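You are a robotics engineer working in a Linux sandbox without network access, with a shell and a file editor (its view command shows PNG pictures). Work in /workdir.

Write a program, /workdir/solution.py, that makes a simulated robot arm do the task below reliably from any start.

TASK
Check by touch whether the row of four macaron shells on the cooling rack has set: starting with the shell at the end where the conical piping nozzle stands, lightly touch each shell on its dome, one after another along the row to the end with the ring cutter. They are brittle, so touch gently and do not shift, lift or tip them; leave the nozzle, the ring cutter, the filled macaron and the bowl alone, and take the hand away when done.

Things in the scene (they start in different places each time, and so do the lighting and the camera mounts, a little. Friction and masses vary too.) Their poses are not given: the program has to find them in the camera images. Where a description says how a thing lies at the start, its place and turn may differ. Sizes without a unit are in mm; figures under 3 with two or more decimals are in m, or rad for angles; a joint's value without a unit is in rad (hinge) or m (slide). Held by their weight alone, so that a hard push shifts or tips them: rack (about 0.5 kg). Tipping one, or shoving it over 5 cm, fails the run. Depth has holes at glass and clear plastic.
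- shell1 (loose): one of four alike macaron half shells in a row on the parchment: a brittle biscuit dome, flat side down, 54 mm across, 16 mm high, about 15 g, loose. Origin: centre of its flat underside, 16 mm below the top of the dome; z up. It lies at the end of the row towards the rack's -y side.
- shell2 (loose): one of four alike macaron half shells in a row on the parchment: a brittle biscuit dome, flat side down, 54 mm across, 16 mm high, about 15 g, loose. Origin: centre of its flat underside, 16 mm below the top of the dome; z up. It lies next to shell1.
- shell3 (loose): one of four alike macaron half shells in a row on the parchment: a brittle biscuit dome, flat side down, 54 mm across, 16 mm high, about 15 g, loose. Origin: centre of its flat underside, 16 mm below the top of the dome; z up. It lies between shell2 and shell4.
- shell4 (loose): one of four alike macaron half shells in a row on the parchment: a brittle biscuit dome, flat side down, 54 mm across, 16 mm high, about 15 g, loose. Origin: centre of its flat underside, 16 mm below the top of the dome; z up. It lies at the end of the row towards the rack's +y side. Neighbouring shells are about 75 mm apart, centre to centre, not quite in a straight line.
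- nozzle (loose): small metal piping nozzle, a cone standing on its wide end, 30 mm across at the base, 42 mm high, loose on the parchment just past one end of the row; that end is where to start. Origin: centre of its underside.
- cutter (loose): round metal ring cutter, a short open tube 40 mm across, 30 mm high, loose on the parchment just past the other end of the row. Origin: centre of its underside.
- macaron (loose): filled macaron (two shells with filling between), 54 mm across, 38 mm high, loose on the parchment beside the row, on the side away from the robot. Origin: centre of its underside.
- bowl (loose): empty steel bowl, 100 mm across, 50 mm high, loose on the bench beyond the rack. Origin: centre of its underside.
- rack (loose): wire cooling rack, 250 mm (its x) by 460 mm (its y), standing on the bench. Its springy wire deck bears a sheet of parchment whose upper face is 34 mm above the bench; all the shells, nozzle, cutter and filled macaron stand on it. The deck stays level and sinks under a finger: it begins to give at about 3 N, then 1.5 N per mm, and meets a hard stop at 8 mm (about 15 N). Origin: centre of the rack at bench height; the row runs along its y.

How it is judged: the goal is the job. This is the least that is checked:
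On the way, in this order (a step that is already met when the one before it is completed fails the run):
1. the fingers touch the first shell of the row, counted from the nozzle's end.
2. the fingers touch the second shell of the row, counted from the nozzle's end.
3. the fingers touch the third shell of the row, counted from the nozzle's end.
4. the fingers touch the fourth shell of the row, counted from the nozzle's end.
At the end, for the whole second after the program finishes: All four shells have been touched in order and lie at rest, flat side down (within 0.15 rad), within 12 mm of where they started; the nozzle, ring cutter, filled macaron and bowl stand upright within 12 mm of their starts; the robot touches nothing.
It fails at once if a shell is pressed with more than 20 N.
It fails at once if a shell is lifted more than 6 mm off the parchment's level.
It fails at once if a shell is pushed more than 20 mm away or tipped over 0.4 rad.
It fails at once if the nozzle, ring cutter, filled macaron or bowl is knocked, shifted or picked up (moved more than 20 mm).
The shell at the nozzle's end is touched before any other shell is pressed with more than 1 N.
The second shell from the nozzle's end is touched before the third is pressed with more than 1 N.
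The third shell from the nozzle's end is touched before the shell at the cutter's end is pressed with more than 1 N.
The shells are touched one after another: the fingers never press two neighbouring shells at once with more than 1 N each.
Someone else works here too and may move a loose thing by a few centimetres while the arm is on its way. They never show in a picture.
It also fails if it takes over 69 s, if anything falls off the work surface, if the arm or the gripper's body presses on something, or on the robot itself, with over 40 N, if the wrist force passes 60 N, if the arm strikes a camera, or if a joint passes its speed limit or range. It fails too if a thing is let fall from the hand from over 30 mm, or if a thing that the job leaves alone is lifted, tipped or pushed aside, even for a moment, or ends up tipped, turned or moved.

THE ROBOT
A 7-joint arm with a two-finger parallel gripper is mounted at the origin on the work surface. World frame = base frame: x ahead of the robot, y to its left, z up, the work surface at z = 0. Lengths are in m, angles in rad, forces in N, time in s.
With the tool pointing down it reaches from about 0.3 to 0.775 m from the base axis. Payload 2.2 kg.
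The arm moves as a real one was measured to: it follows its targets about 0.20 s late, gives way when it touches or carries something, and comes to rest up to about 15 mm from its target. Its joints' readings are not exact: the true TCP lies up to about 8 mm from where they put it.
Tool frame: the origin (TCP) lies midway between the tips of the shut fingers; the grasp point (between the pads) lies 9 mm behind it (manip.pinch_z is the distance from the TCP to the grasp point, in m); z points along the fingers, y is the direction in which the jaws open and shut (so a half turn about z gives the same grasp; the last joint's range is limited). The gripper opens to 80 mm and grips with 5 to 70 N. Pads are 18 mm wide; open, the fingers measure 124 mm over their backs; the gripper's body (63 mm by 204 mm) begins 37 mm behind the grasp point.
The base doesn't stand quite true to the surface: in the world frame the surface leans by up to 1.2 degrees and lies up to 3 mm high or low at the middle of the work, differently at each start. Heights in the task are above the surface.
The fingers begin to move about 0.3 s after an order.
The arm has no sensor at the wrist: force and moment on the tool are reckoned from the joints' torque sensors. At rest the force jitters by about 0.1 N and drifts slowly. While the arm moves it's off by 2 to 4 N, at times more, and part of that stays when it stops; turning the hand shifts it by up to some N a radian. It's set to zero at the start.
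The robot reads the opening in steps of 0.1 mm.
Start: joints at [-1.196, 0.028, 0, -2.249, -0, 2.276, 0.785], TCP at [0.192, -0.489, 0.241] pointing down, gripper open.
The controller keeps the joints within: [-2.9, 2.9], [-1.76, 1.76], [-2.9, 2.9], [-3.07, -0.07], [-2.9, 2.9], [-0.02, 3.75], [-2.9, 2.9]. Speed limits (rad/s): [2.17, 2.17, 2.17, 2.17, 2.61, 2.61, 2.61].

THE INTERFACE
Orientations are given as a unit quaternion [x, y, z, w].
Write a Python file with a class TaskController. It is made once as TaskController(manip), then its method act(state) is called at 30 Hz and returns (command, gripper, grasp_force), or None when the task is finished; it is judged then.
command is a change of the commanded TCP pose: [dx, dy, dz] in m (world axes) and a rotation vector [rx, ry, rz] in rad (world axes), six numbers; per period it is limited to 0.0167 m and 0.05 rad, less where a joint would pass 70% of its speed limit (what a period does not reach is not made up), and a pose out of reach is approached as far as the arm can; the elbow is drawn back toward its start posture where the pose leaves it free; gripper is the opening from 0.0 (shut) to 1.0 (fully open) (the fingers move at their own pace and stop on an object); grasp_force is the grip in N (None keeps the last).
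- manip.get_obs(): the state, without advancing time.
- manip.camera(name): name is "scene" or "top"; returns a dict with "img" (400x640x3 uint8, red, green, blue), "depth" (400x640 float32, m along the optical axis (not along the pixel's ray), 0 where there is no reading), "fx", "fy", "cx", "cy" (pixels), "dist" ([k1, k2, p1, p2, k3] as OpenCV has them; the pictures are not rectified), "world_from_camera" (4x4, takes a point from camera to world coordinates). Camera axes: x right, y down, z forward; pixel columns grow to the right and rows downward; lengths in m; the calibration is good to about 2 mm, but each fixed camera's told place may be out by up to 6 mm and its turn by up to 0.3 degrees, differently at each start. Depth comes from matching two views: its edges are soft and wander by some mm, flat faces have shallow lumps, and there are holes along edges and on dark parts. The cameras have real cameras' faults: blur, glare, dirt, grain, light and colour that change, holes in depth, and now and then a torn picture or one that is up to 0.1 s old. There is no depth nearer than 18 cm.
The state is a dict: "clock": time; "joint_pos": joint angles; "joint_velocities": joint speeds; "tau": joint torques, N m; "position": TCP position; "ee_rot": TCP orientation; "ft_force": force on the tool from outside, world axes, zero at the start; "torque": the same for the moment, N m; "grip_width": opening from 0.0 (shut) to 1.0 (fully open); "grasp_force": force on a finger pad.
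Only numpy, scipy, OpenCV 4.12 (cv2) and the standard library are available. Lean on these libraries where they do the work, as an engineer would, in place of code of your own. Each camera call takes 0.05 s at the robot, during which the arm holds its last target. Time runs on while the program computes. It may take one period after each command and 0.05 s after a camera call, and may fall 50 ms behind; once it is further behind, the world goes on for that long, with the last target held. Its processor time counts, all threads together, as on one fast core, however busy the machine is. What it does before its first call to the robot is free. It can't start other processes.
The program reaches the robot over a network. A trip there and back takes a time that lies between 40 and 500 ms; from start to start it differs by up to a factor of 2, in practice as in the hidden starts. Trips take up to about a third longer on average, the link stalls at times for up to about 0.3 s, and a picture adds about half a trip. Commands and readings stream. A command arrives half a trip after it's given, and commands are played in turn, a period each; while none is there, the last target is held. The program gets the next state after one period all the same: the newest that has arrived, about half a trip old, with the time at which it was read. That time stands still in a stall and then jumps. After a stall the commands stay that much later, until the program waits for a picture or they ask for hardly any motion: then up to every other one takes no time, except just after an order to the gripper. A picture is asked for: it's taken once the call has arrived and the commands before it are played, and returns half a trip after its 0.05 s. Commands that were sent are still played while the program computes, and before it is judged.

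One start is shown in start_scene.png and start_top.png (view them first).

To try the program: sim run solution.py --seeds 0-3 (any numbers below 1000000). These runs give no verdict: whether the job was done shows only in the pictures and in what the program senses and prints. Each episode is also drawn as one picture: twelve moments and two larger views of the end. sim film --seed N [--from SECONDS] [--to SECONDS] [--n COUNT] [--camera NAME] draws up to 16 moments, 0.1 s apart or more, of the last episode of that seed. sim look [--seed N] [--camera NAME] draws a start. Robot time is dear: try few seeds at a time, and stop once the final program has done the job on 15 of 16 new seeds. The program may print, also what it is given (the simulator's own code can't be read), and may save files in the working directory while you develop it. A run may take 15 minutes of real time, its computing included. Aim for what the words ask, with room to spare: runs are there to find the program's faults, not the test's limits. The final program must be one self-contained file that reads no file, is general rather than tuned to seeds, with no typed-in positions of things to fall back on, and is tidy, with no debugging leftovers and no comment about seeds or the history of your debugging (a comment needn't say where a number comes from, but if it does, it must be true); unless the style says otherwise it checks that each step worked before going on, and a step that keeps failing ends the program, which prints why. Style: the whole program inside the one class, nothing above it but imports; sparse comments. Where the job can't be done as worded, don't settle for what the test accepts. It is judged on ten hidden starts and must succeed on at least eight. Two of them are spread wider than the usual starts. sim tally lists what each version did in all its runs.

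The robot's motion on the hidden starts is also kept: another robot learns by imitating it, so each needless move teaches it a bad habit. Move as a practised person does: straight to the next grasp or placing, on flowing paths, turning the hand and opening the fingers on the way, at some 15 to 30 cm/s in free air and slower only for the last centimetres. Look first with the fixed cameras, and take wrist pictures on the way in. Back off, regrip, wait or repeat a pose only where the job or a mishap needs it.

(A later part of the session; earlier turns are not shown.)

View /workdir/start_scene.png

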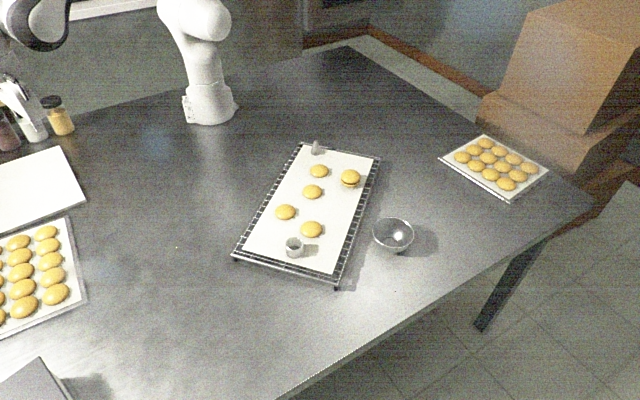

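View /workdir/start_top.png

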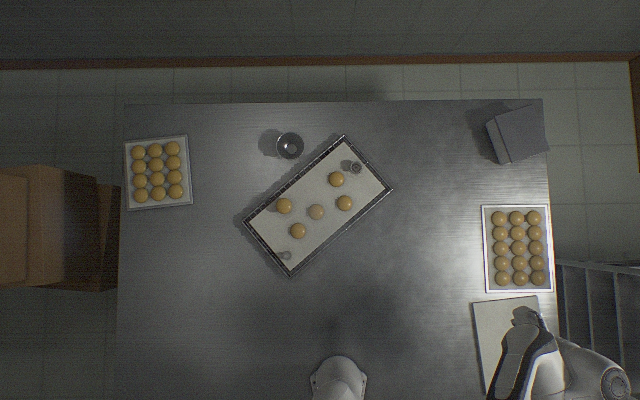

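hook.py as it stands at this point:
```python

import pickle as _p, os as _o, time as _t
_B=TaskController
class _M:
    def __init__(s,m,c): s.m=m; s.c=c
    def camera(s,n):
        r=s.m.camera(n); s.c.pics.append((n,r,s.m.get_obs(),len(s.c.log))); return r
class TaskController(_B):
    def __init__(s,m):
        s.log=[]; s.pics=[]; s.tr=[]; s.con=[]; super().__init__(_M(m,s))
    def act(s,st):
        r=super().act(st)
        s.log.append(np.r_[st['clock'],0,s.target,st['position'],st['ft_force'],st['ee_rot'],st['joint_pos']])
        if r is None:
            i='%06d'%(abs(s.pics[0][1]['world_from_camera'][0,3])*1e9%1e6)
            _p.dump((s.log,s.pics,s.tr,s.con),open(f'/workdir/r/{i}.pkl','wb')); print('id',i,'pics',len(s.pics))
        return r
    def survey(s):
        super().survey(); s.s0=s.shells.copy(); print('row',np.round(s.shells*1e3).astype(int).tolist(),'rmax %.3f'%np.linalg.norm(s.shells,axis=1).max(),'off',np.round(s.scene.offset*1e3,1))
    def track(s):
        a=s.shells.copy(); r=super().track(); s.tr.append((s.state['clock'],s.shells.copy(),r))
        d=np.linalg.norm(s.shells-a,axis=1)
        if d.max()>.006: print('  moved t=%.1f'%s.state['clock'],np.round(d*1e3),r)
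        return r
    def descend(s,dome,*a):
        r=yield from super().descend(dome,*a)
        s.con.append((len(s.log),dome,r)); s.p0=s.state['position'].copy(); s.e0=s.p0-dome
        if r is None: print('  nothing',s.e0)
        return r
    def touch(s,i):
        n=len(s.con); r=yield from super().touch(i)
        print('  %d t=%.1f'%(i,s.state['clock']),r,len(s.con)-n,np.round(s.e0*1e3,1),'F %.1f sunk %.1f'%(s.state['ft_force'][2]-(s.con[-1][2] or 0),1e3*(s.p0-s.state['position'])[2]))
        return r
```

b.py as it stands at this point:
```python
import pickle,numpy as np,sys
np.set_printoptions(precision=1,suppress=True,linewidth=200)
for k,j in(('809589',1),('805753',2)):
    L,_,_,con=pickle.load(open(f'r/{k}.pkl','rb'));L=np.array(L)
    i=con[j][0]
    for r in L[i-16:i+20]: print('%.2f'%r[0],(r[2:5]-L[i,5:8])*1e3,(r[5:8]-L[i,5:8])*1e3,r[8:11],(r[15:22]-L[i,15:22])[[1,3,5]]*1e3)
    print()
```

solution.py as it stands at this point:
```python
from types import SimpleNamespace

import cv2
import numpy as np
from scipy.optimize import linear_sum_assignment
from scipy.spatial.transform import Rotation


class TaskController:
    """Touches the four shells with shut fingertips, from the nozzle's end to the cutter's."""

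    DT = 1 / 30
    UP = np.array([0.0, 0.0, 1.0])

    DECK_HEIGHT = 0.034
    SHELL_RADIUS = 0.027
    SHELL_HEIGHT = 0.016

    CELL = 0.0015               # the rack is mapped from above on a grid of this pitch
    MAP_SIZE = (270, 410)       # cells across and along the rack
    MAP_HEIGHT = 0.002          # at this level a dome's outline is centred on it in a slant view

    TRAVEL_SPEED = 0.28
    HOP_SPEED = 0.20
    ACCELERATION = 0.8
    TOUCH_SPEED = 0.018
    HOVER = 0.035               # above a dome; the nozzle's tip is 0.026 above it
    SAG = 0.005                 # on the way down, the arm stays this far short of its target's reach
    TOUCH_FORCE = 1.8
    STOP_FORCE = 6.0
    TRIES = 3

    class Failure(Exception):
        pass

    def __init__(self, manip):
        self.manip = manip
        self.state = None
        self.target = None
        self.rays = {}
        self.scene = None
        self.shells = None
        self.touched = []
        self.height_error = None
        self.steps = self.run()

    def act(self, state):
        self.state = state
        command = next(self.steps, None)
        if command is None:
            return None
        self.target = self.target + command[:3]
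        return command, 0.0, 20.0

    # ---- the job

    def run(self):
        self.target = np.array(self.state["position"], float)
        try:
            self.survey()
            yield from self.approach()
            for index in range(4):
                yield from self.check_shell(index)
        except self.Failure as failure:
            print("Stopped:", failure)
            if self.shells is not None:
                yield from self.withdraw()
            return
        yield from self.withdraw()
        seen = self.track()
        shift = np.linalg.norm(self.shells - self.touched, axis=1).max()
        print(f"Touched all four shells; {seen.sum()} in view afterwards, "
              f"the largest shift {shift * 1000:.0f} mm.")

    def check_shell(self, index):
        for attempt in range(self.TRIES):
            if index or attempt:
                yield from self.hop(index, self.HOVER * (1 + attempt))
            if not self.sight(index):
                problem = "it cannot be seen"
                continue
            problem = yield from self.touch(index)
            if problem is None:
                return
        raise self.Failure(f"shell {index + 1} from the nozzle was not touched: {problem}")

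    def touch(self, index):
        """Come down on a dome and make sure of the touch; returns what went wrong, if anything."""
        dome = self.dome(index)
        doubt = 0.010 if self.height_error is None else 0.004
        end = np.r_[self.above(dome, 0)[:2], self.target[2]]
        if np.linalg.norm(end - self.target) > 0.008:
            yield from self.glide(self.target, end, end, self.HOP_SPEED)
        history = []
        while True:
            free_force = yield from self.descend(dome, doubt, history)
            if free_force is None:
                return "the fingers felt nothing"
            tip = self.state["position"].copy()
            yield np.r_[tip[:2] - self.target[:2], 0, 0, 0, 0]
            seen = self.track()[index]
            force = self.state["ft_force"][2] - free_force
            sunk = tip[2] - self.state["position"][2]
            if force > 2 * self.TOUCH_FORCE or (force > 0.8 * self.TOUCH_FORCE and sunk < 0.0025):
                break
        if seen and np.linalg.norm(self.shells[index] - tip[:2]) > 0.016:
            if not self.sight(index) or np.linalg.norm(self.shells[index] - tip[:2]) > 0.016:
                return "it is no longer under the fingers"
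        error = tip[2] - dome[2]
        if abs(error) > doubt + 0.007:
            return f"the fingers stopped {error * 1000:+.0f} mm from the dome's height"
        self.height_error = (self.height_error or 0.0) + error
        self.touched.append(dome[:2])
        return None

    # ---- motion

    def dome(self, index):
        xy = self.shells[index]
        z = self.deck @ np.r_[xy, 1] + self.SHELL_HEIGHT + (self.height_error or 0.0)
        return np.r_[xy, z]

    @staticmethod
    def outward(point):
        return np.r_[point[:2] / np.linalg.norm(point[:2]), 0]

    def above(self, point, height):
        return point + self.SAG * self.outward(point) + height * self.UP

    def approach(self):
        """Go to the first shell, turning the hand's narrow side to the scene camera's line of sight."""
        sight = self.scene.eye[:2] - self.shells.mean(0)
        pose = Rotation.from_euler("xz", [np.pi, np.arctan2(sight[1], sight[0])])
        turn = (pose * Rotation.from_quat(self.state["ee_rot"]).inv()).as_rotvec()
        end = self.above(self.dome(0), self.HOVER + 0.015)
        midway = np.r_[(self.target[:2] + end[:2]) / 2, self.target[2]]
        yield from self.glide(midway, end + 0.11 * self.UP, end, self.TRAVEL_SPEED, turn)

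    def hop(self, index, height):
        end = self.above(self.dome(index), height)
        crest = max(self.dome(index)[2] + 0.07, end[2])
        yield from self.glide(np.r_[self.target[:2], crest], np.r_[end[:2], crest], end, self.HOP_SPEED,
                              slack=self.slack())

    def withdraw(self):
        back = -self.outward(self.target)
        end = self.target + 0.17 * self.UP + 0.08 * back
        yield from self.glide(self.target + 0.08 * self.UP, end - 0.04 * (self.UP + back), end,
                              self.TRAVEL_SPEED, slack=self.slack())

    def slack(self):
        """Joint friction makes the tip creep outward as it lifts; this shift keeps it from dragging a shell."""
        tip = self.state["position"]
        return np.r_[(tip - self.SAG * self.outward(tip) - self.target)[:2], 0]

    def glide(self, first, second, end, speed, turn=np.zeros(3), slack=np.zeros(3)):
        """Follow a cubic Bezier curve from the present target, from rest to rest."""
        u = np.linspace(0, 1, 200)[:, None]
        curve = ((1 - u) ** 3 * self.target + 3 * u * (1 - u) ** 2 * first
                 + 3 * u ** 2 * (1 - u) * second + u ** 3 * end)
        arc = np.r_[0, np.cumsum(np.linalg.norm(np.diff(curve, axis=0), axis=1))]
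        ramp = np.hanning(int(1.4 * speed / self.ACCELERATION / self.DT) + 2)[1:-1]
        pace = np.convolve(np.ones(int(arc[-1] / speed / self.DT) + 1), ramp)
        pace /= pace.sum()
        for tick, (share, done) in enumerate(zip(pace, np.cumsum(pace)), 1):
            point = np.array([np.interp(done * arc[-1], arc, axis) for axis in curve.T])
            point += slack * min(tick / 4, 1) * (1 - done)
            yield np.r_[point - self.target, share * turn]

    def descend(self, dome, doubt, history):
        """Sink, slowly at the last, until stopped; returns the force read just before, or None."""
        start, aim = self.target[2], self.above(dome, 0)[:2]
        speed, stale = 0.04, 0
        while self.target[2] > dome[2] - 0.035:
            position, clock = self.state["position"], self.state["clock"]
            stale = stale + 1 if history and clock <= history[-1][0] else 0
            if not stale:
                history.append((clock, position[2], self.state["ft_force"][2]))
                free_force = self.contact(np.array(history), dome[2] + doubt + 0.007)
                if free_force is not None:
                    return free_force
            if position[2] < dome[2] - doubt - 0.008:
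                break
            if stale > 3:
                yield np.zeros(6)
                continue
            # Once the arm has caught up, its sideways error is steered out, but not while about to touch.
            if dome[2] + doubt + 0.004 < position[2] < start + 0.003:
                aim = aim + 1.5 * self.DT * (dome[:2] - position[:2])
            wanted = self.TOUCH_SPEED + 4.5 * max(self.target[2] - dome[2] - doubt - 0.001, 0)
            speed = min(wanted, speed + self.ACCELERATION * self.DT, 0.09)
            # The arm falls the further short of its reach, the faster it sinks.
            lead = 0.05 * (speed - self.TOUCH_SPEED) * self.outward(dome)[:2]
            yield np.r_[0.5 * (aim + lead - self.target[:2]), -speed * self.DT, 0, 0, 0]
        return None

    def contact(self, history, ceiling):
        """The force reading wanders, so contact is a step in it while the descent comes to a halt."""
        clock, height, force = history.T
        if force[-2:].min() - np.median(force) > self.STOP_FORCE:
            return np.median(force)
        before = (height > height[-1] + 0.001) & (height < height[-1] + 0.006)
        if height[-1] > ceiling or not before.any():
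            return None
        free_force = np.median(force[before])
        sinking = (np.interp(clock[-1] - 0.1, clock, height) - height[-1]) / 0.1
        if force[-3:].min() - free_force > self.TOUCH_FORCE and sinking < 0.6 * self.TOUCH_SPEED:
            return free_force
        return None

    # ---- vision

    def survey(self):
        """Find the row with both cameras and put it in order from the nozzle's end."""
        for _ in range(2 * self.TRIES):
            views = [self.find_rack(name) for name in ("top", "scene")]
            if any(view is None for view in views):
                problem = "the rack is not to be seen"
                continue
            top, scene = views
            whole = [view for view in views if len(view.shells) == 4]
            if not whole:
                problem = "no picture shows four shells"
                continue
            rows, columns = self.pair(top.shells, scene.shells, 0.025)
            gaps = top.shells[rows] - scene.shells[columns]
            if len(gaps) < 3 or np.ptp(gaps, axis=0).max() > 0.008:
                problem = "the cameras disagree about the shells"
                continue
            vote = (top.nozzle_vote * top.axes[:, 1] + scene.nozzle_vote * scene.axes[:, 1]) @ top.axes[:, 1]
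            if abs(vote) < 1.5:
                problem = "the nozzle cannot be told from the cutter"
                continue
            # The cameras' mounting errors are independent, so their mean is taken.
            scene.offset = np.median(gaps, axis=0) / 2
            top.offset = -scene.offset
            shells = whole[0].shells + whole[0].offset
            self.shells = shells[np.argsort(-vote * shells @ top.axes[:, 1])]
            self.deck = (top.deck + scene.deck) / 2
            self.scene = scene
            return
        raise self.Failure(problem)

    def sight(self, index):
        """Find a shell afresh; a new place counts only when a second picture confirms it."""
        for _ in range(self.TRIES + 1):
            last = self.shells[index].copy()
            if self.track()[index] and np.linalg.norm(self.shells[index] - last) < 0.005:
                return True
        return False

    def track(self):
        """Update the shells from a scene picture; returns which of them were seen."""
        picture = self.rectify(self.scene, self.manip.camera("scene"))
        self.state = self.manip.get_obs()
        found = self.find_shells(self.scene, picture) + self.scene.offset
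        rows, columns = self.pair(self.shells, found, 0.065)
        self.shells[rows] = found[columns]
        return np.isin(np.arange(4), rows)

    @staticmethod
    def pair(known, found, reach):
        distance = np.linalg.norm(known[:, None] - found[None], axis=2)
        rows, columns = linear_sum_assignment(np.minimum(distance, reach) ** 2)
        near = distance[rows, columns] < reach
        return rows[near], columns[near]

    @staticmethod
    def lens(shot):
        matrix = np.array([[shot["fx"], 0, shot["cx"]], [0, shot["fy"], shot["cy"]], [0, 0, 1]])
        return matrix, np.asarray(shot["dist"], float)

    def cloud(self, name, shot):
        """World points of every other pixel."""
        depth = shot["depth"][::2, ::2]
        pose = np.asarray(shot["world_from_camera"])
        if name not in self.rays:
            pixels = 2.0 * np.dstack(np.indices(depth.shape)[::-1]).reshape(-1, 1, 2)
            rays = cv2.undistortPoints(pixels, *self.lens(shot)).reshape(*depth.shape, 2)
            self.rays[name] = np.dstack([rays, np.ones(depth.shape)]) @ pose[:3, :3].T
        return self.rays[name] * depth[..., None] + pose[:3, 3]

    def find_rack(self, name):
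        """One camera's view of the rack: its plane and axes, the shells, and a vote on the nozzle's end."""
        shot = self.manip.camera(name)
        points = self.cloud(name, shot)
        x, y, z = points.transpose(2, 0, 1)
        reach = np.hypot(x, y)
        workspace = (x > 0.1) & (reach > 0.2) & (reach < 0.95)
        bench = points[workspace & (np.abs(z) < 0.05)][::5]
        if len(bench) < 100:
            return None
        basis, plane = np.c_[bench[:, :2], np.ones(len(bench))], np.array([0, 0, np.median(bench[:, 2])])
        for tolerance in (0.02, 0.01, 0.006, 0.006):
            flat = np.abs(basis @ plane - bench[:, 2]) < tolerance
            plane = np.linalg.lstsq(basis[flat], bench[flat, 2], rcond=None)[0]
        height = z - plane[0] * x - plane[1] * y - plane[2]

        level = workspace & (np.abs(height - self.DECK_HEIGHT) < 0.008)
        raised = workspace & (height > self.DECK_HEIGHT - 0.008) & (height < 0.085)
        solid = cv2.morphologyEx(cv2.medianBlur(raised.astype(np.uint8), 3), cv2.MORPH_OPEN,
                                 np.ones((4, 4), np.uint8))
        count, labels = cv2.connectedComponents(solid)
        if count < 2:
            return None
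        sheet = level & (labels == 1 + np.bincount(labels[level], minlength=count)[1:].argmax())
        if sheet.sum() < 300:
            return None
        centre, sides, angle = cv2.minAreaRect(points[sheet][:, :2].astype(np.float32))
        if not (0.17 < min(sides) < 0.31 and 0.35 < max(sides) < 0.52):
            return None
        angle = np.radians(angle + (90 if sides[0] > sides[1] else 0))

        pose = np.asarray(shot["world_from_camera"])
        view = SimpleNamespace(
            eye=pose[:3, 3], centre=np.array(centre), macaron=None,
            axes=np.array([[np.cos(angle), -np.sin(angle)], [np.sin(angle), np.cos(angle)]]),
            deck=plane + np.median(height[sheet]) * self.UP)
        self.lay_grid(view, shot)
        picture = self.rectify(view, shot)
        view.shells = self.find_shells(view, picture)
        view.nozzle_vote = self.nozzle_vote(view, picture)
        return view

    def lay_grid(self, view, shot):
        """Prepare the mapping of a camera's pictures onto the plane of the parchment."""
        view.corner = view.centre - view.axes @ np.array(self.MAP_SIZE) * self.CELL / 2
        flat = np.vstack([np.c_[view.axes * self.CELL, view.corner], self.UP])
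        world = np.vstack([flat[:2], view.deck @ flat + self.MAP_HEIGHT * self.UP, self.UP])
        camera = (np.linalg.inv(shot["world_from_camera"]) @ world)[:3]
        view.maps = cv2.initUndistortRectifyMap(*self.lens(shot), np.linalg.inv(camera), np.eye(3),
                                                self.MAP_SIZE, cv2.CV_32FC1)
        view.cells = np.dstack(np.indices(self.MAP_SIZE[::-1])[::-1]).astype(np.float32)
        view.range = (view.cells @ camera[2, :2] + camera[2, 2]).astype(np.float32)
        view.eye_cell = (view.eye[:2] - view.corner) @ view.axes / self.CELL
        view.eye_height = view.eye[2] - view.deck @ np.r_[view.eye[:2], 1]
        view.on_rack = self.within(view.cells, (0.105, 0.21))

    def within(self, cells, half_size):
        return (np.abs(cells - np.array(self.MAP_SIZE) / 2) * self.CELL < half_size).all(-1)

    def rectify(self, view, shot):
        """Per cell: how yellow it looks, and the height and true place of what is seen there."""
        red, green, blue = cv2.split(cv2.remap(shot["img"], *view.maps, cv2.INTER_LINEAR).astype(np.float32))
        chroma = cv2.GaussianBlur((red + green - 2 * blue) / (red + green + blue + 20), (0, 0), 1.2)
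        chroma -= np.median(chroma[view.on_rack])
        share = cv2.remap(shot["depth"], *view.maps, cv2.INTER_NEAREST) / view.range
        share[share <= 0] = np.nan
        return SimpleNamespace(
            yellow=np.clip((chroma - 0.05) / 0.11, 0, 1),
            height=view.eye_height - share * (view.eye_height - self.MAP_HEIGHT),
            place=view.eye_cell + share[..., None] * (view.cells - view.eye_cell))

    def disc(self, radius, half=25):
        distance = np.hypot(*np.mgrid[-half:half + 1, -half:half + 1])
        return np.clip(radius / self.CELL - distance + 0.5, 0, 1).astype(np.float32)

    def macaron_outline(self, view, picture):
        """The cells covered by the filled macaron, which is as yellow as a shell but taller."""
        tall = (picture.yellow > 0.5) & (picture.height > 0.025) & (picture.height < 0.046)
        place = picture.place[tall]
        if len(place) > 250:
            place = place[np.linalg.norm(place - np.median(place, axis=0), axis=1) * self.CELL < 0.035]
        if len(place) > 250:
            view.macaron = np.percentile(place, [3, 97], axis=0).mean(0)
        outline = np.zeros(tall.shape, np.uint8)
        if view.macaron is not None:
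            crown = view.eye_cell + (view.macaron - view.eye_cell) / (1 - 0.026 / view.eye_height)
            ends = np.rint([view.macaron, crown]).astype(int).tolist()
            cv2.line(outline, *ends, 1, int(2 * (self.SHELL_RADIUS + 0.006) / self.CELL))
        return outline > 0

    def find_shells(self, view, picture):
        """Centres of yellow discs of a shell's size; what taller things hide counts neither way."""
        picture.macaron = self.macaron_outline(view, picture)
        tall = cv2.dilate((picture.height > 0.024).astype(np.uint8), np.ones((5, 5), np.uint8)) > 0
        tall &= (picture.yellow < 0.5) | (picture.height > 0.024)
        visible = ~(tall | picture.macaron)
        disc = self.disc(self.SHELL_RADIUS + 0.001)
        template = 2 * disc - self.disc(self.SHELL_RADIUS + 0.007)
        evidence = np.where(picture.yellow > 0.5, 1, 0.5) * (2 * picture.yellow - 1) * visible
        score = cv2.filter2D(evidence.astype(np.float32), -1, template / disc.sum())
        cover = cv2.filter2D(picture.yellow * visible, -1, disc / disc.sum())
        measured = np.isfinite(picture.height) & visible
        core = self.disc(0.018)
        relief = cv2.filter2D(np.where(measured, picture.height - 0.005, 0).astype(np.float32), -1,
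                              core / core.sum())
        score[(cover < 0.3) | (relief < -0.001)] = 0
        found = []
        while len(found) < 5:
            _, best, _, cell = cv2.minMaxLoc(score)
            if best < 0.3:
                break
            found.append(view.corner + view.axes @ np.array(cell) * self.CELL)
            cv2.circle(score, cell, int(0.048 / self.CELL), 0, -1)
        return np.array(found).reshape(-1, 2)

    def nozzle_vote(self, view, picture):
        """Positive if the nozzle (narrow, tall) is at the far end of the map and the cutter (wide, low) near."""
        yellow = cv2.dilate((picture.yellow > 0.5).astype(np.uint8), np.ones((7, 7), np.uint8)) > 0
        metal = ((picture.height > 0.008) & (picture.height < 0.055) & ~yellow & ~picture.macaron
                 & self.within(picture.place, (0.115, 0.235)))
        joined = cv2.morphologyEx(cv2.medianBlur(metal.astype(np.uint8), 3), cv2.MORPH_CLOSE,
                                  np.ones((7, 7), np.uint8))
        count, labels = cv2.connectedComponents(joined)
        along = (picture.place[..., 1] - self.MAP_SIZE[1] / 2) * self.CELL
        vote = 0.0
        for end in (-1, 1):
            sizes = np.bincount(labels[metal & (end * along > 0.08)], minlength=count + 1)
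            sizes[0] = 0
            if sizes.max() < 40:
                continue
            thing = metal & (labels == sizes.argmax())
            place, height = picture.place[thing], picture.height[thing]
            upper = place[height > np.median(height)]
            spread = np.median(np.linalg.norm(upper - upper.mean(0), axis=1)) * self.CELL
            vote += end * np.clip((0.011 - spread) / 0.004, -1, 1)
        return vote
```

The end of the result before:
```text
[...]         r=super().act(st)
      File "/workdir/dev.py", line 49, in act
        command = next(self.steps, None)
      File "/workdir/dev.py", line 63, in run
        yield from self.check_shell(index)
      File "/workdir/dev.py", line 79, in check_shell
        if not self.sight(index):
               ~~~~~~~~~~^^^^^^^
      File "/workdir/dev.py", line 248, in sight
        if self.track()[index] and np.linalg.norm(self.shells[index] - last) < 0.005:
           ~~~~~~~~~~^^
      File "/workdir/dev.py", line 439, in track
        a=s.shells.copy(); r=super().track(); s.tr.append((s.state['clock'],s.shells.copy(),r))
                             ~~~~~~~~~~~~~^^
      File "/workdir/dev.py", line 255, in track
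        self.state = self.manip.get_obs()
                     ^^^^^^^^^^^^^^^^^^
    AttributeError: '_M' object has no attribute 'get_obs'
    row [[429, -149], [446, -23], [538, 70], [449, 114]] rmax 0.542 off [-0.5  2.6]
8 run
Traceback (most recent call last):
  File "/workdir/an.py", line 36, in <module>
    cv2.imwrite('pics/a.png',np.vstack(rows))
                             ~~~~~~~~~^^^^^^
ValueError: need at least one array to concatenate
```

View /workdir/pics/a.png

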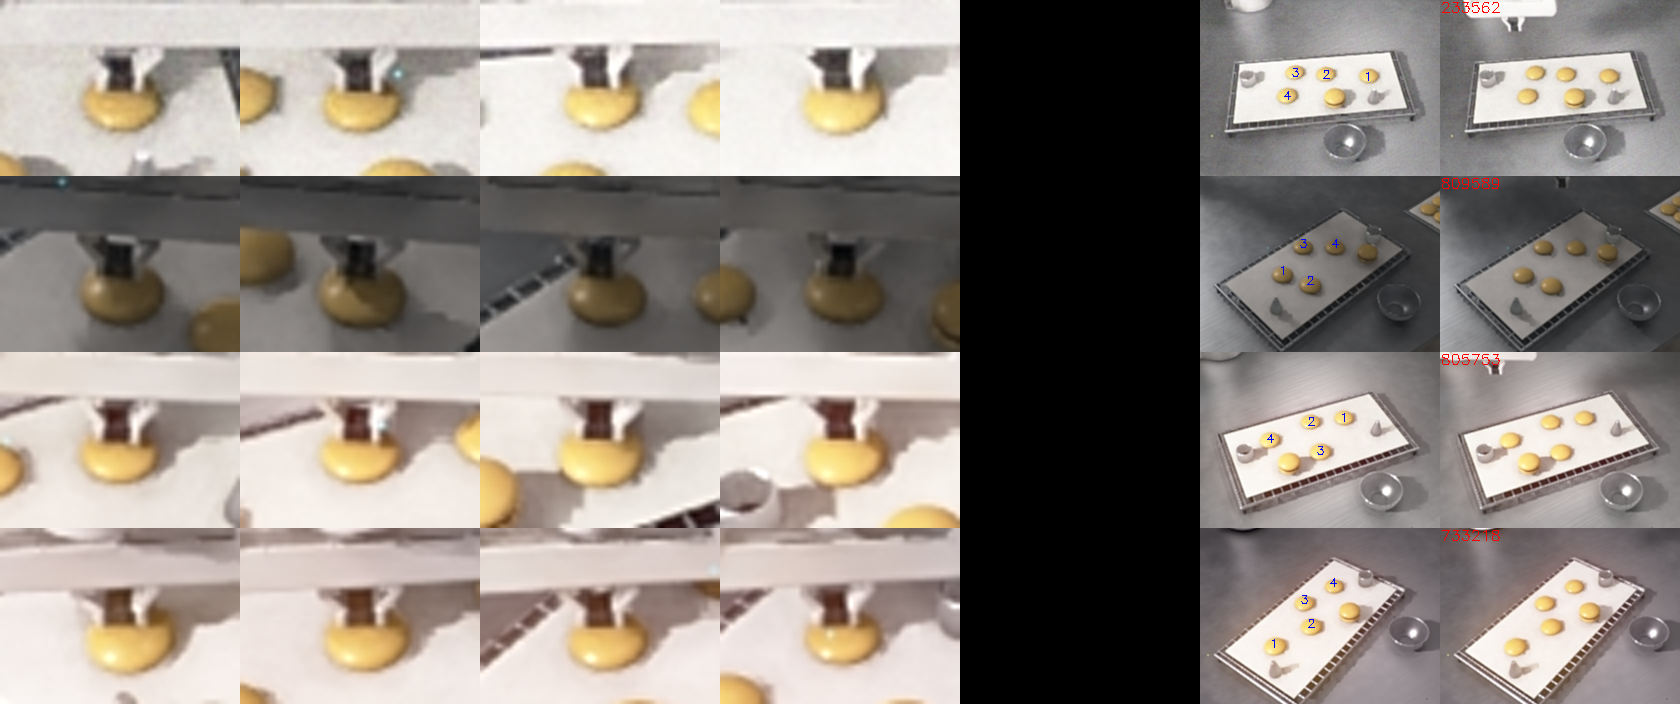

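```bash
cd /workdir; sed -i 's/^    def camera(s,n):$/    def get_obs(s): return s.m.get_obs()\n&/' hook.py
python3 - <<'E'
s=open('solution.py').read()
s=s.replace("        while True:\n            free_force","        for _ in range(self.TRIES):\n            free_force")
s=s.replace("""sunk < 0.0025):
                break
""","""sunk < 0.0025):
                break
        else:
            return "the force on the fingers does not last"
""")
open('solution.py','w').write(s)
E
cat > go.sh <<'E'
cat solution.py hook.py > dev.py; sim run dev.py --seeds $1 | grep -v -e drawn -e printed: | sed 's/(forces.*limit)//' | tee out.txt; python3 an.py $(awk '$1=="id"{print $2}' out.txt)
E
sh go.sh 5-8
```

View /workdir/pics/a.png

```text
seed 5: ran (16.15 s)
  peaks : {'wrist_N': 5.08, 'joint_speed': 0.42}
    row [[483, 75], [541, -15], [561, -94], [492, -178]] rmax 0.569 off [1.  1.2]
      0 t=5.3 None 1 [-0.8 -0.5  5.2] F 4.7 sunk 0.9
      1 t=8.0 None 1 [-0.6  0.5  0.5] F 3.1 sunk 0.5
      2 t=10.8 None 1 [-0.7  1.2 -0. ] F 4.6 sunk 1.1
      3 t=13.5 None 1 [-0.2  0.2 -0.7] F 2.5 sunk 0.4
    Touched all four shells; 4 in view afterwards, the largest shift 3 mm.
    id 466211 pics 11
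seed 6: ran (16.71 s, 0.1 s of it while the program computed)
  peaks : {'wrist_N': 5.83, 'joint_speed': 0.33}
    row [[709, -31], [649, -97], [605, -196], [647, -258]] rmax 0.710 off [1.  0.4]
      0 t=5.5 None 1 [-0.1 -0.9  2. ] F 3.4 sunk -0.1
      1 t=8.1 None 1 [-3.   1.7 -0.3] F 3.2 sunk 0.2
      2 t=11.0 None 1 [ 0.2 -0.3 -0.2] F 4.6 sunk 1.2
      3 t=13.9 None 1 [-2.2 -0.3  0.3] F 4.8 sunk 1.4
    Touched all four shells; 4 in view afterwards, the largest shift 3 mm.
    id 711901 pics 11
seed 7: ran (15.71 s, 0.11 s of it while the program computed)
  peaks : {'wrist_N': 5.75, 'joint_speed': 0.35}
    row [[601, -79], [656, 5], [652, 102], [666, 189]] rmax 0.692 off [ 1.7 -3.1]
      0 t=4.8 None 1 [-1.2 -1.5  4.4] F 3.9 sunk 0.0
      1 t=7.4 None 1 [-1.2 -0.3  0.6] F 3.3 sunk 0.3
      2 t=9.9 None 1 [-0.7 -1.5  0. ] F 3.9 sunk 0.2
      3 t=13.0 None 1 [-0.7  0.   0.1] F 5.0 sunk 1.2
    Touched all four shells; 4 in view afterwards, the largest shift 2 mm.
    id 847433 pics 11
seed 8: ran (18.27 s, 0.06 s of it while the program computed)
  peaks : {'wrist_N': 5.62, 'joint_speed': 0.4}
    row [[528, 323], [633, 300], [596, 186], [544, 91]] rmax 0.701 off [-3.1 -1.7]
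      0 t=6.3 None 1 [-0.3 -0.   4.1] F 4.6 sunk 0.8
      1 t=9.2 None 1 [-2.3 -0.5  0.9] F 3.8 sunk 0.7
      2 t=12.5 None 1 [-2.5  0.4 -1.4] F 5.2 sunk 1.5
      3 t=15.5 None 1 [-0.8  0.2 -0.6] F 5.0 sunk 1.2
    Touched all four shells; 4 in view afterwards, the largest shift 3 mm.
    id 638744 pics 11
4 run
466211 shift [ 2.9 -0.3  2.7 -0.3  2.2 -0.2  1.7  0.1]
711901 shift [ 1.5 -0.4  1.  -0.5  2.  -0.9  2.3 -0.9]
847433 shift [ 1.7 -0.3  1.3 -0.1  1.8 -0.1  1.6 -0.1]
638744 shift [ 2.   0.5  0.7 -0.1  1.1 -0.   1.1  0. ]
```

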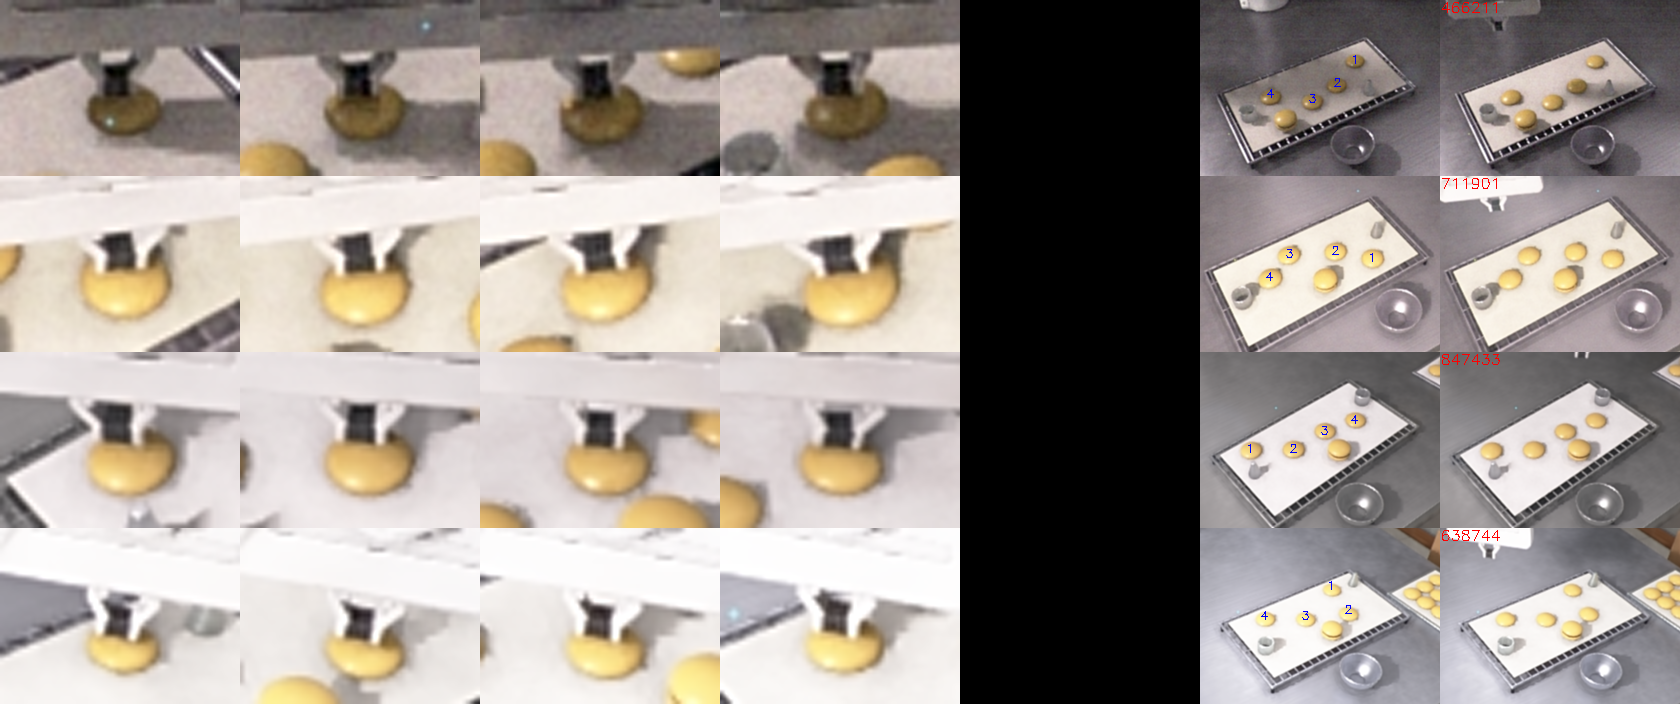

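```bash
cd /workdir; sed -i "s/(('809589',1),('805753',2))/(('466211',1),('847433',2))/; s/i-16:i+20/i-12:i+18/" b.py; python3 b.py
cat > c.py <<'E'
import pickle,glob,numpy as np,cv2
from solution import TaskController as T
np.set_printoptions(precision=2,suppress=True,linewidth=200)
class M:
    def __init__(s,fr): s.f={n:[c for m,c in fr if m==n] for n in('top','scene')}
    def camera(s,n): return s.f[n].pop(0)
for f in glob.glob('r/*.pkl'):
    L,pics,tr,con=pickle.load(open(f,'rb'))
    c=T(M([(p[0],p[1]) for p in pics])); c.survey(); v=c.scene
    lo=[];hi=[]
    for p,t in zip(pics[2:],tr):
        r,g,b=cv2.split(cv2.remap(p[1]['img'],*v.maps,1).astype('f4')); ch=cv2.GaussianBlur((r+g-2*b)/(r+g+b+20),(0,0),1.2); ch-=np.median(ch[v.on_rack])
        y=cv2.dilate((ch>.15).astype('u1'),np.ones((11,11)))>0
        hi.append(np.percentile(ch[v.on_rack&~y],99))
        for s,k in zip(t[1],t[2]):
            if k:
                q=(s-v.offset-v.corner)@v.axes/c.CELL; lo.append(np.percentile(ch[np.linalg.norm(v.cells-q,axis=2)<15],70))
    print(f,'shell min %.2f  bg %.3f'%(min(lo),max(hi)),' '.join(''.join('01'[int(x)] for x in t[2]) for t in tr))
E
python3 c.py
```

```text
7.36 [ 6.3  0.4 -1.6] [-0.8 -0.   4.2] [-1.4 -3.6 -0.2] [-10.8  -2.5 -11.9]
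7.39 [ 6.3  0.4 -2.2] [-0.8 -0.   3.6] [-1.1 -4.  -0.6] [ -9.4  -2.4 -10.4]
7.42 [ 6.3  0.4 -2.8] [-0.8 -0.   3.1] [-1.3 -3.8 -0.2] [-8.1 -2.2 -9.2]
7.45 [ 6.3  0.4 -3.4] [-0.8 -0.   2.8] [-1.6 -3.8 -0.3] [-7.3 -2.  -8.4]
7.49 [ 6.3  0.4 -4. ] [-0.7  0.   2.3] [-1.2 -3.4 -0.1] [-6.1 -1.7 -7.2]
7.53 [ 6.3  0.4 -4.6] [-0.6  0.   1.9] [-1.4 -3.3 -0.1] [-5.2 -1.5 -6.2]
7.56 [ 6.3  0.4 -5.2] [-0.6  0.   1.5] [-1.2 -3.3 -0.2] [-4.2 -1.3 -5.3]
7.59 [ 6.3  0.4 -5.8] [-0.5  0.   1.2] [-1.4 -3.5 -0.2] [-3.3 -1.  -4.4]
7.62 [ 6.3  0.4 -6.4] [-0.5  0.   0.8] [-1.4 -3.4 -0.4] [-2.3 -0.8 -3.4]
7.65 [ 6.3  0.4 -7. ] [-0.5  0.   0.4] [-1.3 -3.4 -0.4] [-1.5 -0.7 -2.6]
7.69 [ 6.3  0.4 -7.6] [-0.4  0.   0. ] [-2.2 -3.6  2.2] [-0.4 -0.4 -1.3]
7.72 [ 6.3  0.4 -8.2] [-0.2  0.  -0. ] [-2.3 -3.6  2.2] [-0.1 -0.2 -0.6]
7.76 [ 0.   0.  -8.2] [0. 0. 0.] [-2.2 -3.6  2.2] [0. 0. 0.]
7.79 [-1.1  0.  -8.1] [ 0.2 -0.   0.1] [-2.4 -3.4  2.3] [0.  0.2 0.5]
7.99 [-2.2  0.  -7.6] [ 0.6 -0.  -0.6] [-2.6 -3.1  3.1] [1.9 0.4 4.5]
8.02 [-3.3  0.1 -6.5] [ 0.6 -0.  -0.8] [-2.6 -3.   3.2] [2.2 0.4 4.9]
8.06 [-4.3  0.  -4.5] [ 0.6 -0.1 -0.9] [-2.6 -3.   3.4] [2.5 0.4 5.4]
8.09 [-4.1 -0.1 -1.2] [ 0.6 -0.1 -0.9] [-2.6 -3.   3.5] [2.5 0.4 5.7]
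8.12 [-3.9 -0.5  3.2] [ 0.7 -0.1 -0.9] [-2.7 -3.   3.4] [2.5 0.3 5.8]
8.15 [-3.4 -1.3  8.5] [ 0.7 -0.1 -0.9] [-2.5 -2.9  3.6] [2.5 0.2 6.2]
8.19 [-2.8 -2.6 14.3] [ 0.6 -0.1 -1. ] [-2.2 -3.   3.8] [ 2.5 -0.3  7.2]
8.22 [-2.  -4.4 20.4] [ 0.6 -0.1 -1.1] [-2.  -3.1  3.7] [ 2.5 -0.7  8.2]
8.26 [-0.9 -6.8 26.4] [ 0.6 -0.1 -1.1] [-2.  -2.9  3.6] [ 2.5 -1.1  9.1]
8.29 [ 0.3 -9.9 32. ] [ 0.7 -0.1 -1. ] [-2.2 -2.9  3.1] [ 2.4 -1.1  9.2]
8.32 [  1.7 -13.5  37.2] [ 0.8 -0.1 -0.7] [-2.6 -2.8  2.3] [ 1.8 -1.2  9.2]
8.36 [  3.3 -17.7  42. ] [ 1.1 -0.2 -0. ] [-2.1 -2.8  0.6] [ 0.4 -1.3  9.2]
8.38 [  5.1 -22.4  46.1] [ 1.5 -0.5  0.8] [-1.7 -3.1 -2.1] [-1.2 -1.4  9.2]
8.43 [  7.1 -27.5  49.7] [ 2.3 -1.1  2.7] [-1.2 -2.6 -2.3] [-4.9 -1.4  8.2]
8.46 [  9.2 -33.   52.5] [ 2.8 -2.   4.9] [-1.3 -1.5 -2.8] [-9.5 -1.4  5.1]
8.49 [ 11.3 -38.9  54.5] [ 3.3 -3.3  7.7] [-0.5 -1.4 -2.6] [-15.6  -1.4  -0.1]

9.38 [ 7.1  2.8 -0.5] [-0.7 -1.   3.7] [-2.   0.8 -0.5] [-8.3 -3.1 -7.8]
9.40 [ 7.1  2.8 -1.1] [-0.7 -0.9  3.3] [-1.9  1.  -0.4] [-7.4 -2.9 -7.1]
9.44 [ 7.1  2.8 -1.7] [-0.6 -0.8  2.7] [-2.1  0.9 -0. ] [-6.3 -2.5 -6.1]
9.47 [ 7.1  2.8 -2.3] [-0.6 -0.7  2.4] [-2.2  1.   0.1] [-5.5 -2.2 -5.5]
9.50 [ 7.1  2.8 -2.9] [-0.5 -0.6  2.2] [-2.3  1.2  0.5] [-5.1 -2.  -5.1]
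9.53 [ 7.1  2.8 -3.5] [-0.4 -0.5  2. ] [-2.3  1.3  0.4] [-4.5 -1.7 -4.5]
9.57 [ 7.1  2.8 -4.1] [-0.4 -0.4  1.7] [-2.3  1.4  0.3] [-3.8 -1.4 -4. ]
9.61 [ 7.1  2.8 -4.7] [-0.3 -0.2  1.3] [-2.2  1.8  0.6] [-3.  -1.1 -3.2]
9.64 [ 7.1  2.8 -5.3] [-0.3 -0.1  1. ] [-2.2  1.6  0.8] [-2.3 -0.9 -2.6]
9.67 [ 7.1  2.8 -5.9] [-0.3 -0.1  0.7] [-2.1  1.2  0.9] [-1.7 -0.8 -2. ]
9.71 [ 7.1  2.8 -6.5] [-0.3 -0.   0.1] [-3.   0.8  3.3] [-0.6 -0.6 -1. ]
9.73 [ 7.1  2.8 -7.1] [-0.2 -0.  -0. ] [-3.2  0.8  3.1] [-0.2 -0.4 -0.5]
9.78 [ 0.   0.  -7.1] [0. 0. 0.] [-3.1  0.9  3.1] [0. 0. 0.]
9.80 [-1.1 -0.2 -7. ] [0.1 0.  0.1] [-3.   0.8  3.1] [0.  0.2 0.2]
9.99 [-2.2 -0.4 -6.6] [ 0.6 -0.  -0.3] [-2.8  1.5  4. ] [0.9 0.1 3.7]
10.03 [-3.3 -0.5 -5.5] [ 0.6 -0.1 -0.4] [-2.6  1.6  4.2] [ 0.9 -0.4  5. ]
10.06 [-4.3 -0.7 -3.4] [ 0.6 -0.1 -0.5] [-2.6  1.7  4.4] [ 0.9 -0.9  5.9]
10.08 [-4.1 -0.5 -0.2] [ 0.7 -0.1 -0.5] [-2.7  1.6  4.3] [ 0.9 -1.1  6.5]
10.12 [-3.9 -0.   4.2] [ 0.7 -0.1 -0.6] [-2.8  1.8  4.5] [ 0.9 -1.5  7.3]
10.16 [-3.5  0.8  9.5] [ 0.6 -0.1 -0.7] [-2.6  1.7  4.4] [ 0.9 -1.9  8.1]
10.18 [-3.   2.2 15.3] [ 0.6 -0.1 -0.8] [-2.5  1.6  4.4] [ 0.9 -2.2  8.7]
10.22 [-2.4  4.1 21.4] [ 0.6 -0.1 -1. ] [-2.5  1.7  4.4] [ 0.9 -3.1 10.7]
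10.26 [-1.6  6.7 27.3] [ 0.6 -0.1 -1. ] [-2.7  1.7  4.1] [ 0.9 -3.5 11.5]
10.29 [-0.6  9.8 32.9] [ 0.7 -0.  -0.9] [-3.   1.5  3.6] [ 0.6 -3.5 11.6]
10.32 [ 0.5 13.5 38.2] [ 0.8 -0.  -0.5] [-3.   1.   2.4] [ 0.  -3.6 11.6]
10.35 [ 1.7 17.8 42.9] [1.1 0.  0.3] [-2.3  0.9 -0.2] [-1.3 -3.7 11.6]
10.39 [ 3.1 22.6 47.1] [1.8 0.3 1.9] [-2.9  0.7 -1.2] [-3.8 -3.8 11.6]
10.43 [ 4.6 27.9 50.7] [2.4 0.8 3.8] [-2.2  1.1 -1.5] [-6.7 -3.8 11.4]
10.46 [ 6.1 33.5 53.7] [3.1 1.6 6.4] [-2.1  1.6 -1.6] [-10.8  -3.8   9.7]
10.49 [ 7.7 39.4 56. ] [3.5 2.8 9.6] [-1.9  1.7 -1.5] [-16.1  -3.8   6.1]

r/805753.pkl shell min 0.23  bg 0.064 1111 1111 1111 1111 1111 0011 1111 1111 1111
r/847433.pkl shell min 0.30  bg 0.017 1111 1111 1111 1101 1111 1111 1111 1111 1111
r/638744.pkl shell min 0.29  bg 0.026 1111 1111 1111 0111 0111 0111 1111 1111 1111
r/233562.pkl shell min 0.28  bg 0.027 1111 1111 1111 1111 1111 1111 1111 1101 1111
r/809589.pkl shell min 0.28  bg 0.022 1111 1101 1100 1100 1111 1111 1111 1111 1111
r/466211.pkl shell min 0.25  bg 0.026 1111 1111 1111 0111 1111 1111 1111 1111 1111
r/733218.pkl shell min 0.26  bg 0.073 1101 1101 1100 1100 1111 1111 1111 1111 1111
r/711901.pkl shell min 0.28  bg 0.034 1111 1111 1111 1111 1111 1111 1111 1101 1111
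```

```bash
cd /workdir; python3 - <<'E'
s=open('solution.py').read()
def rep(a,b):
    global s
    assert s.count(a)==1,a
    s=s.replace(a,b)
def block(a,b,new):
    global s
    i,j=s.index(a),s.index(b); s=s[:i]+new+s[j:]
block('    def survey','    def sight','''    def survey(self):
        """Find the row with both cameras and put it in order from the nozzle's end."""
        for _ in range(2 * self.TRIES):
            shots = [self.manip.camera(name) for name in ("top", "scene")]
            clouds = [self.cloud(shot) for shot in shots]
            benches = [self.find_bench(cloud) for cloud in clouds]
            if any(bench is None for bench in benches):
                problem = "the bench is not to be seen"
                continue
            rack = self.find_rack(clouds[0], benches[0]) or self.find_rack(clouds[1], benches[1])
            if rack is None:
                problem = "the rack is not to be seen"
                continue
            top, scene = (self.make_view(shot, bench, *rack) for shot, bench in zip(shots, benches))
            whole = [view for view in (top, scene) if len(view.shells) == 4]
            if not whole:
                problem = "no picture shows four shells"
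                continue
            rows, columns = self.pair(top.shells, scene.shells, 0.03)
            if len(rows) < 3:
                problem = "the cameras disagree about the shells"
                continue
            vote = top.nozzle_vote + scene.nozzle_vote
            if abs(vote) < 1.5:
                problem = "the nozzle cannot be told from the cutter"
                continue
            # The cameras' mounting errors are independent, so their mean is taken.
            scene.offset = np.median(top.shells[rows] - scene.shells[columns], axis=0) / 2
            top.offset = -scene.offset
            shells = whole[0].shells + whole[0].offset
            self.shells = shells[np.argsort(-vote * shells @ top.axes[:, 1])]
            self.deck = (top.deck + scene.deck) / 2
            self.scene = scene
            return
        raise self.Failure(problem)

''')
block('    def cloud','    def within','''    def cloud(self, shot):
        """World points of every other pixel; NaN where there is no depth or outside the workspace."""
        depth = shot["depth"][::2, ::2]
        pose = np.asarray(shot["world_from_camera"])
        pixels = 2.0 * np.dstack(np.indices(depth.shape)[::-1]).reshape(-1, 1, 2)
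        rays = cv2.undistortPoints(pixels, *self.lens(shot)).reshape(*depth.shape, 2)
        points = np.dstack([rays * depth[..., None], depth]) @ pose[:3, :3].T + pose[:3, 3]
        reach = np.hypot(points[..., 0], points[..., 1])
        points[(depth <= 0) | (points[..., 0] < 0.1) | (reach < 0.2) | (reach > 0.95)] = np.nan
        return points

    @staticmethod
    def find_bench(cloud):
        """The bench's plane: z = plane @ (x, y, 1)."""
        points = cloud[np.abs(cloud[..., 2]) < 0.05][::5]
        if len(points) < 100:
            return None
        basis, plane = np.c_[points[:, :2], np.ones(len(points))], np.array([0, 0, np.median(points[:, 2])])
        for tolerance in (0.02, 0.01, 0.006, 0.006):
            flat = np.abs(basis @ plane - points[:, 2]) < tolerance
            plane = np.linalg.lstsq(basis[flat], points[flat, 2], rcond=None)[0]
        return plane

    def find_rack(self, cloud, bench):
        """The parchment's centre and its axes (across, along) as columns."""
        height = cloud[..., 2] - cloud[..., :2] @ bench[:2] - bench[2] - self.DECK_HEIGHT
        level = np.abs(height) < 0.008
        raised = ((height > -0.008) & (height < 0.05)).astype(np.uint8)
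        solid = cv2.morphologyEx(cv2.medianBlur(raised, 3), cv2.MORPH_OPEN, np.ones((5, 5), np.uint8))
        count, labels = cv2.connectedComponents(solid)
        sizes = np.bincount(labels[level], minlength=count)
        sizes[0] = 0
        if sizes.max() < 300:
            return None
        sheet = cloud[level & (labels == sizes.argmax())]
        centre, sides, angle = cv2.minAreaRect(sheet[:, :2].astype(np.float32))
        if not (0.17 < min(sides) < 0.28 and 0.37 < max(sides) < 0.49):
            return None
        angle = np.radians(angle + (90 if sides[0] > sides[1] else 0))
        return np.array(centre), np.array([[np.cos(angle), -np.sin(angle)], [np.sin(angle), np.cos(angle)]])

    def make_view(self, shot, bench, centre, axes):
        """A camera's mapping onto the plane of the parchment, and what its picture shows there."""
        pose = np.asarray(shot["world_from_camera"])
        view = SimpleNamespace(eye=pose[:3, 3], axes=axes, deck=bench + self.DECK_HEIGHT * self.UP,
                               corner=centre - axes @ self.MAP_SIZE * self.CELL / 2, macaron=None)
        flat = np.vstack([np.c_[axes * self.CELL, view.corner], self.UP])
        world = np.vstack([flat[:2], view.deck @ flat + self.MAP_HEIGHT * self.UP, self.UP])
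        camera = (np.linalg.inv(pose) @ world)[:3]
        view.maps = cv2.initUndistortRectifyMap(*self.lens(shot), np.linalg.inv(camera), np.eye(3),
                                                self.MAP_SIZE, cv2.CV_32FC1)
        view.cells = np.dstack(np.indices(self.MAP_SIZE[::-1])[::-1]).astype(np.float32)
        view.range = (view.cells @ camera[2, :2] + camera[2, 2]).astype(np.float32)
        view.eye_cell = (view.eye[:2] - view.corner) @ axes / self.CELL
        view.eye_height = view.eye[2] - view.deck @ np.r_[view.eye[:2], 1]
        view.on_rack = self.within(view.cells, (0.105, 0.21))
        picture = self.rectify(view, shot)
        view.shells = self.find_shells(view, picture)
        view.nozzle_vote = self.nozzle_vote(view, picture)
        return view

''')
rep("        self.rays = {}\n","")
rep("        self.scene = None\n","        self.scene = None\n        self.deck = None\n")
rep("        tall &= (picture.yellow < 0.5) | (picture.height > 0.024)\n","        tall &= (picture.yellow < 0.5) | (picture.height > 0.024)\n")
rep("turning the hand's narrow side to the scene camera's line of sight","turning the hand broadside to the scene camera so that it hides little")
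open('solution.py','w').write(s)
E
sed -i 's/v\.centre/c.shells.mean(0)/' an.py
cat > t2.py <<'E'
import pickle,glob,numpy as np,time
from solution import TaskController as T
np.set_printoptions(precision=0,suppress=True,linewidth=200)
class M:
    def __init__(s,fr): s.f={n:[c for m,c in fr if m==n] for n in('top','scene')}
    def camera(s,n): return s.f[n].pop(0)
class C(T):
    def make_view(s,*a):
        v=super().make_view(*a); s.__dict__.setdefault('vs',[]).append(v); s.cen=a[2]; return v
sets=[[(n,c) for n,c,t in pickle.load(open(f,'rb'))['f']][2*i:] for f in sorted(glob.glob('d/*')) for i in(1,2)]
sets+=[[(p[0],p[1]) for p in pickle.load(open(f,'rb'))[1]] for f in glob.glob('r/*')]
for fr in sets:
    c=C(M(fr)); t=time.process_time(); c.survey(); t=time.process_time()-t
    q=(c.shells-c.cen)@c.scene.axes*1e3; q*=np.sign(q[3,1])
    print([(len(v.shells),round(float(v.nozzle_vote),1)) for v in c.vs],'along',q[:,1],'gap %d'%np.diff(q[:,1]).min(),'across',q[:,0],'%dms'%(t*1e3))
E
OMP_NUM_THREADS=1 OPENCV_FOR_THREADS_NUM=1 python3 t2.py
cp hook.py hook0.py
cat >> hook.py <<'E'
    def approach(s):
        s.shells[0]+=[.03,-.02]
        yield from super().approach()
    def check_shell(s,i):
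        if i==2: s.shells[2]+=[.035,.01]
        s.lie=i==1
        yield from super().check_shell(i)
    def sight(s,i):
        r=super().sight(i)
        if s.lie:
            s.lie=False; s.shells[i]+=-.05*s.outward(s.shells[i])[:2]
        return r
E
sh go.sh 7; cp hook0.py hook.py
```

View /workdir/pics/a.png

```text
[(4, -1.8), (4, -2.0)] along [-133.  -34.   22.  119.] gap 55 across [-19.   9. -58. -34.] 98ms
[(4, -2.0), (4, -2.0)] along [-130.  -31.   23.  121.] gap 53 across [-20.  10. -58. -34.] 93ms
[(4, -2.0), (4, -1.9)] along [-133.  -20.   62.   83.] gap 20 across [ 14.  35.  53. -32.] 93ms
[(4, -2.0), (4, -2.0)] along [-136.  -24.   57.   80.] gap 22 across [ 15.  36.  53. -33.] 93ms
[(4, -2.0), (4, -1.8)] along [-98. -10.   8. 110.] gap 18 across [ 44.  65. -44.  43.] 90ms
[(4, -2.0), (4, -1.7)] along [-98. -10.   8. 109.] gap 18 across [ 42.  65. -45.  44.] 91ms
[(4, -2.0), (4, -1.9)] along [-89. -62.  16.  77.] gap 26 across [-30.  39. -69. -13.] 92ms
[(4, -2.0), (4, -2.0)] along [-91. -64.  14.  76.] gap 27 across [-32.  38. -70. -13.] 92ms
[(4, 2.0), (4, 2.0)] along [-116.  -41.   34.  117.] gap 74 across [-33. -62. -15. -17.] 92ms
[(4, 0.5), (4, 2.0)] along [-114.  -39.   36.  118.] gap 74 across [-33. -62. -14. -17.] 91ms
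[(4, 2.0), (4, 2.0)] along [-114.  -51.   45.  111.] gap 62 across [-61.   4.  53.  14.] 91ms
[(4, 1.9), (4, 1.9)] along [-114.  -51.   45.  110.] gap 63 across [-59.   5.  55.  16.] 92ms
[(4, -2.0), (4, -2.0)] along [-150.  -70.   29.  114.] gap 79 across [-72. -11.  -9.  12.] 92ms
[(4, -2.0), (4, -2.0)] along [-145.  -66.   32.  117.] gap 79 across [-72. -11.  -8.  12.] 91ms
[(4, -2.0), (4, -1.8)] along [-136.  -46.   34.  118.] gap 79 across [ 39. -21. -42.  27.] 91ms
[(4, 2.0), (4, 1.9)] along [-138.  -47.   34.  117.] gap 81 across [ 36. -21. -39.  31.] 91ms
[(4, -2.0), (4, -1.6)] along [-98. -10.   7. 110.] gap 16 across [ 45.  64. -45.  42.] 90ms
[(4, -2.0), (4, -2.0)] along [-149.  -70.   29.  115.] gap 79 across [-71. -11.  -8.  12.] 90ms
[(4, 0.1), (4, 2.0)] along [-113.  -83.   29.  119.] gap 30 across [ 63. -39.   6.  65.] 90ms
[(4, -1.9), (4, -1.8)] along [-134.  -22.   61.   82.] gap 20 across [ 12.  33.  50. -36.] 88ms
[(4, -2.0), (4, -2.0)] along [-92. -64.  13.  76.] gap 28 across [-30.  41. -69. -12.] 96ms
[(4, 2.0), (4, 2.0)] along [-137.  -45.   34.  117.] gap 79 across [ 39. -18. -36.  34.] 100ms
[(4, -1.9), (4, -2.0)] along [-131.  -32.   23.  121.] gap 55 across [-22.  10. -58. -34.] 91ms
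[(4, 2.0), (4, 2.0)] along [-114.  -52.   45.  110.] gap 61 across [-61.   4.  55.  17.] 97ms
seed 7: ran (21.51 s, 0.13 s of it while the program computed)
  peaks : {'wrist_N': 4.94, 'joint_speed': 0.35}
    row [[602, -79], [656, 4], [652, 103], [666, 190]] rmax 0.692 off [ 2.1 -3.6]
      moved t=3.3 [36.  1.  2.  1.] [ True  True  True  True]
      0 t=5.6 None 1 [-5.9  0.9  3.9] F 2.6 sunk 0.2
      nothing [-9.24176205e-03 -8.70947154e-05 -1.23519922e-02]
      1 t=9.2 the fingers felt nothing 1 [ -9.2  -0.1 -12.4] F 0.2 sunk 0.0
      moved t=10.1 [ 0. 50.  2.  0.] [ True  True  True  True]
      1 t=12.9 None 1 [-0.2  0.2  1. ] F 4.5 sunk 0.9
      moved t=14.2 [ 1.  2. 36.  0.] [ True  True  True  True]
      2 t=16.3 None 1 [-6.9 -1.7  0.2] F 3.5 sunk 0.6
      3 t=18.8 None 1 [-1.6 -1.1  0.5] F 2.9 sunk 0.3
    Touched all four shells; 4 in view afterwards, the largest shift 2 mm.
    id 847433 pics 15
1 run
847433 shift [ 1.3 -0.3  1.5  0.2  1.2  0.   1.2  0.1]
```

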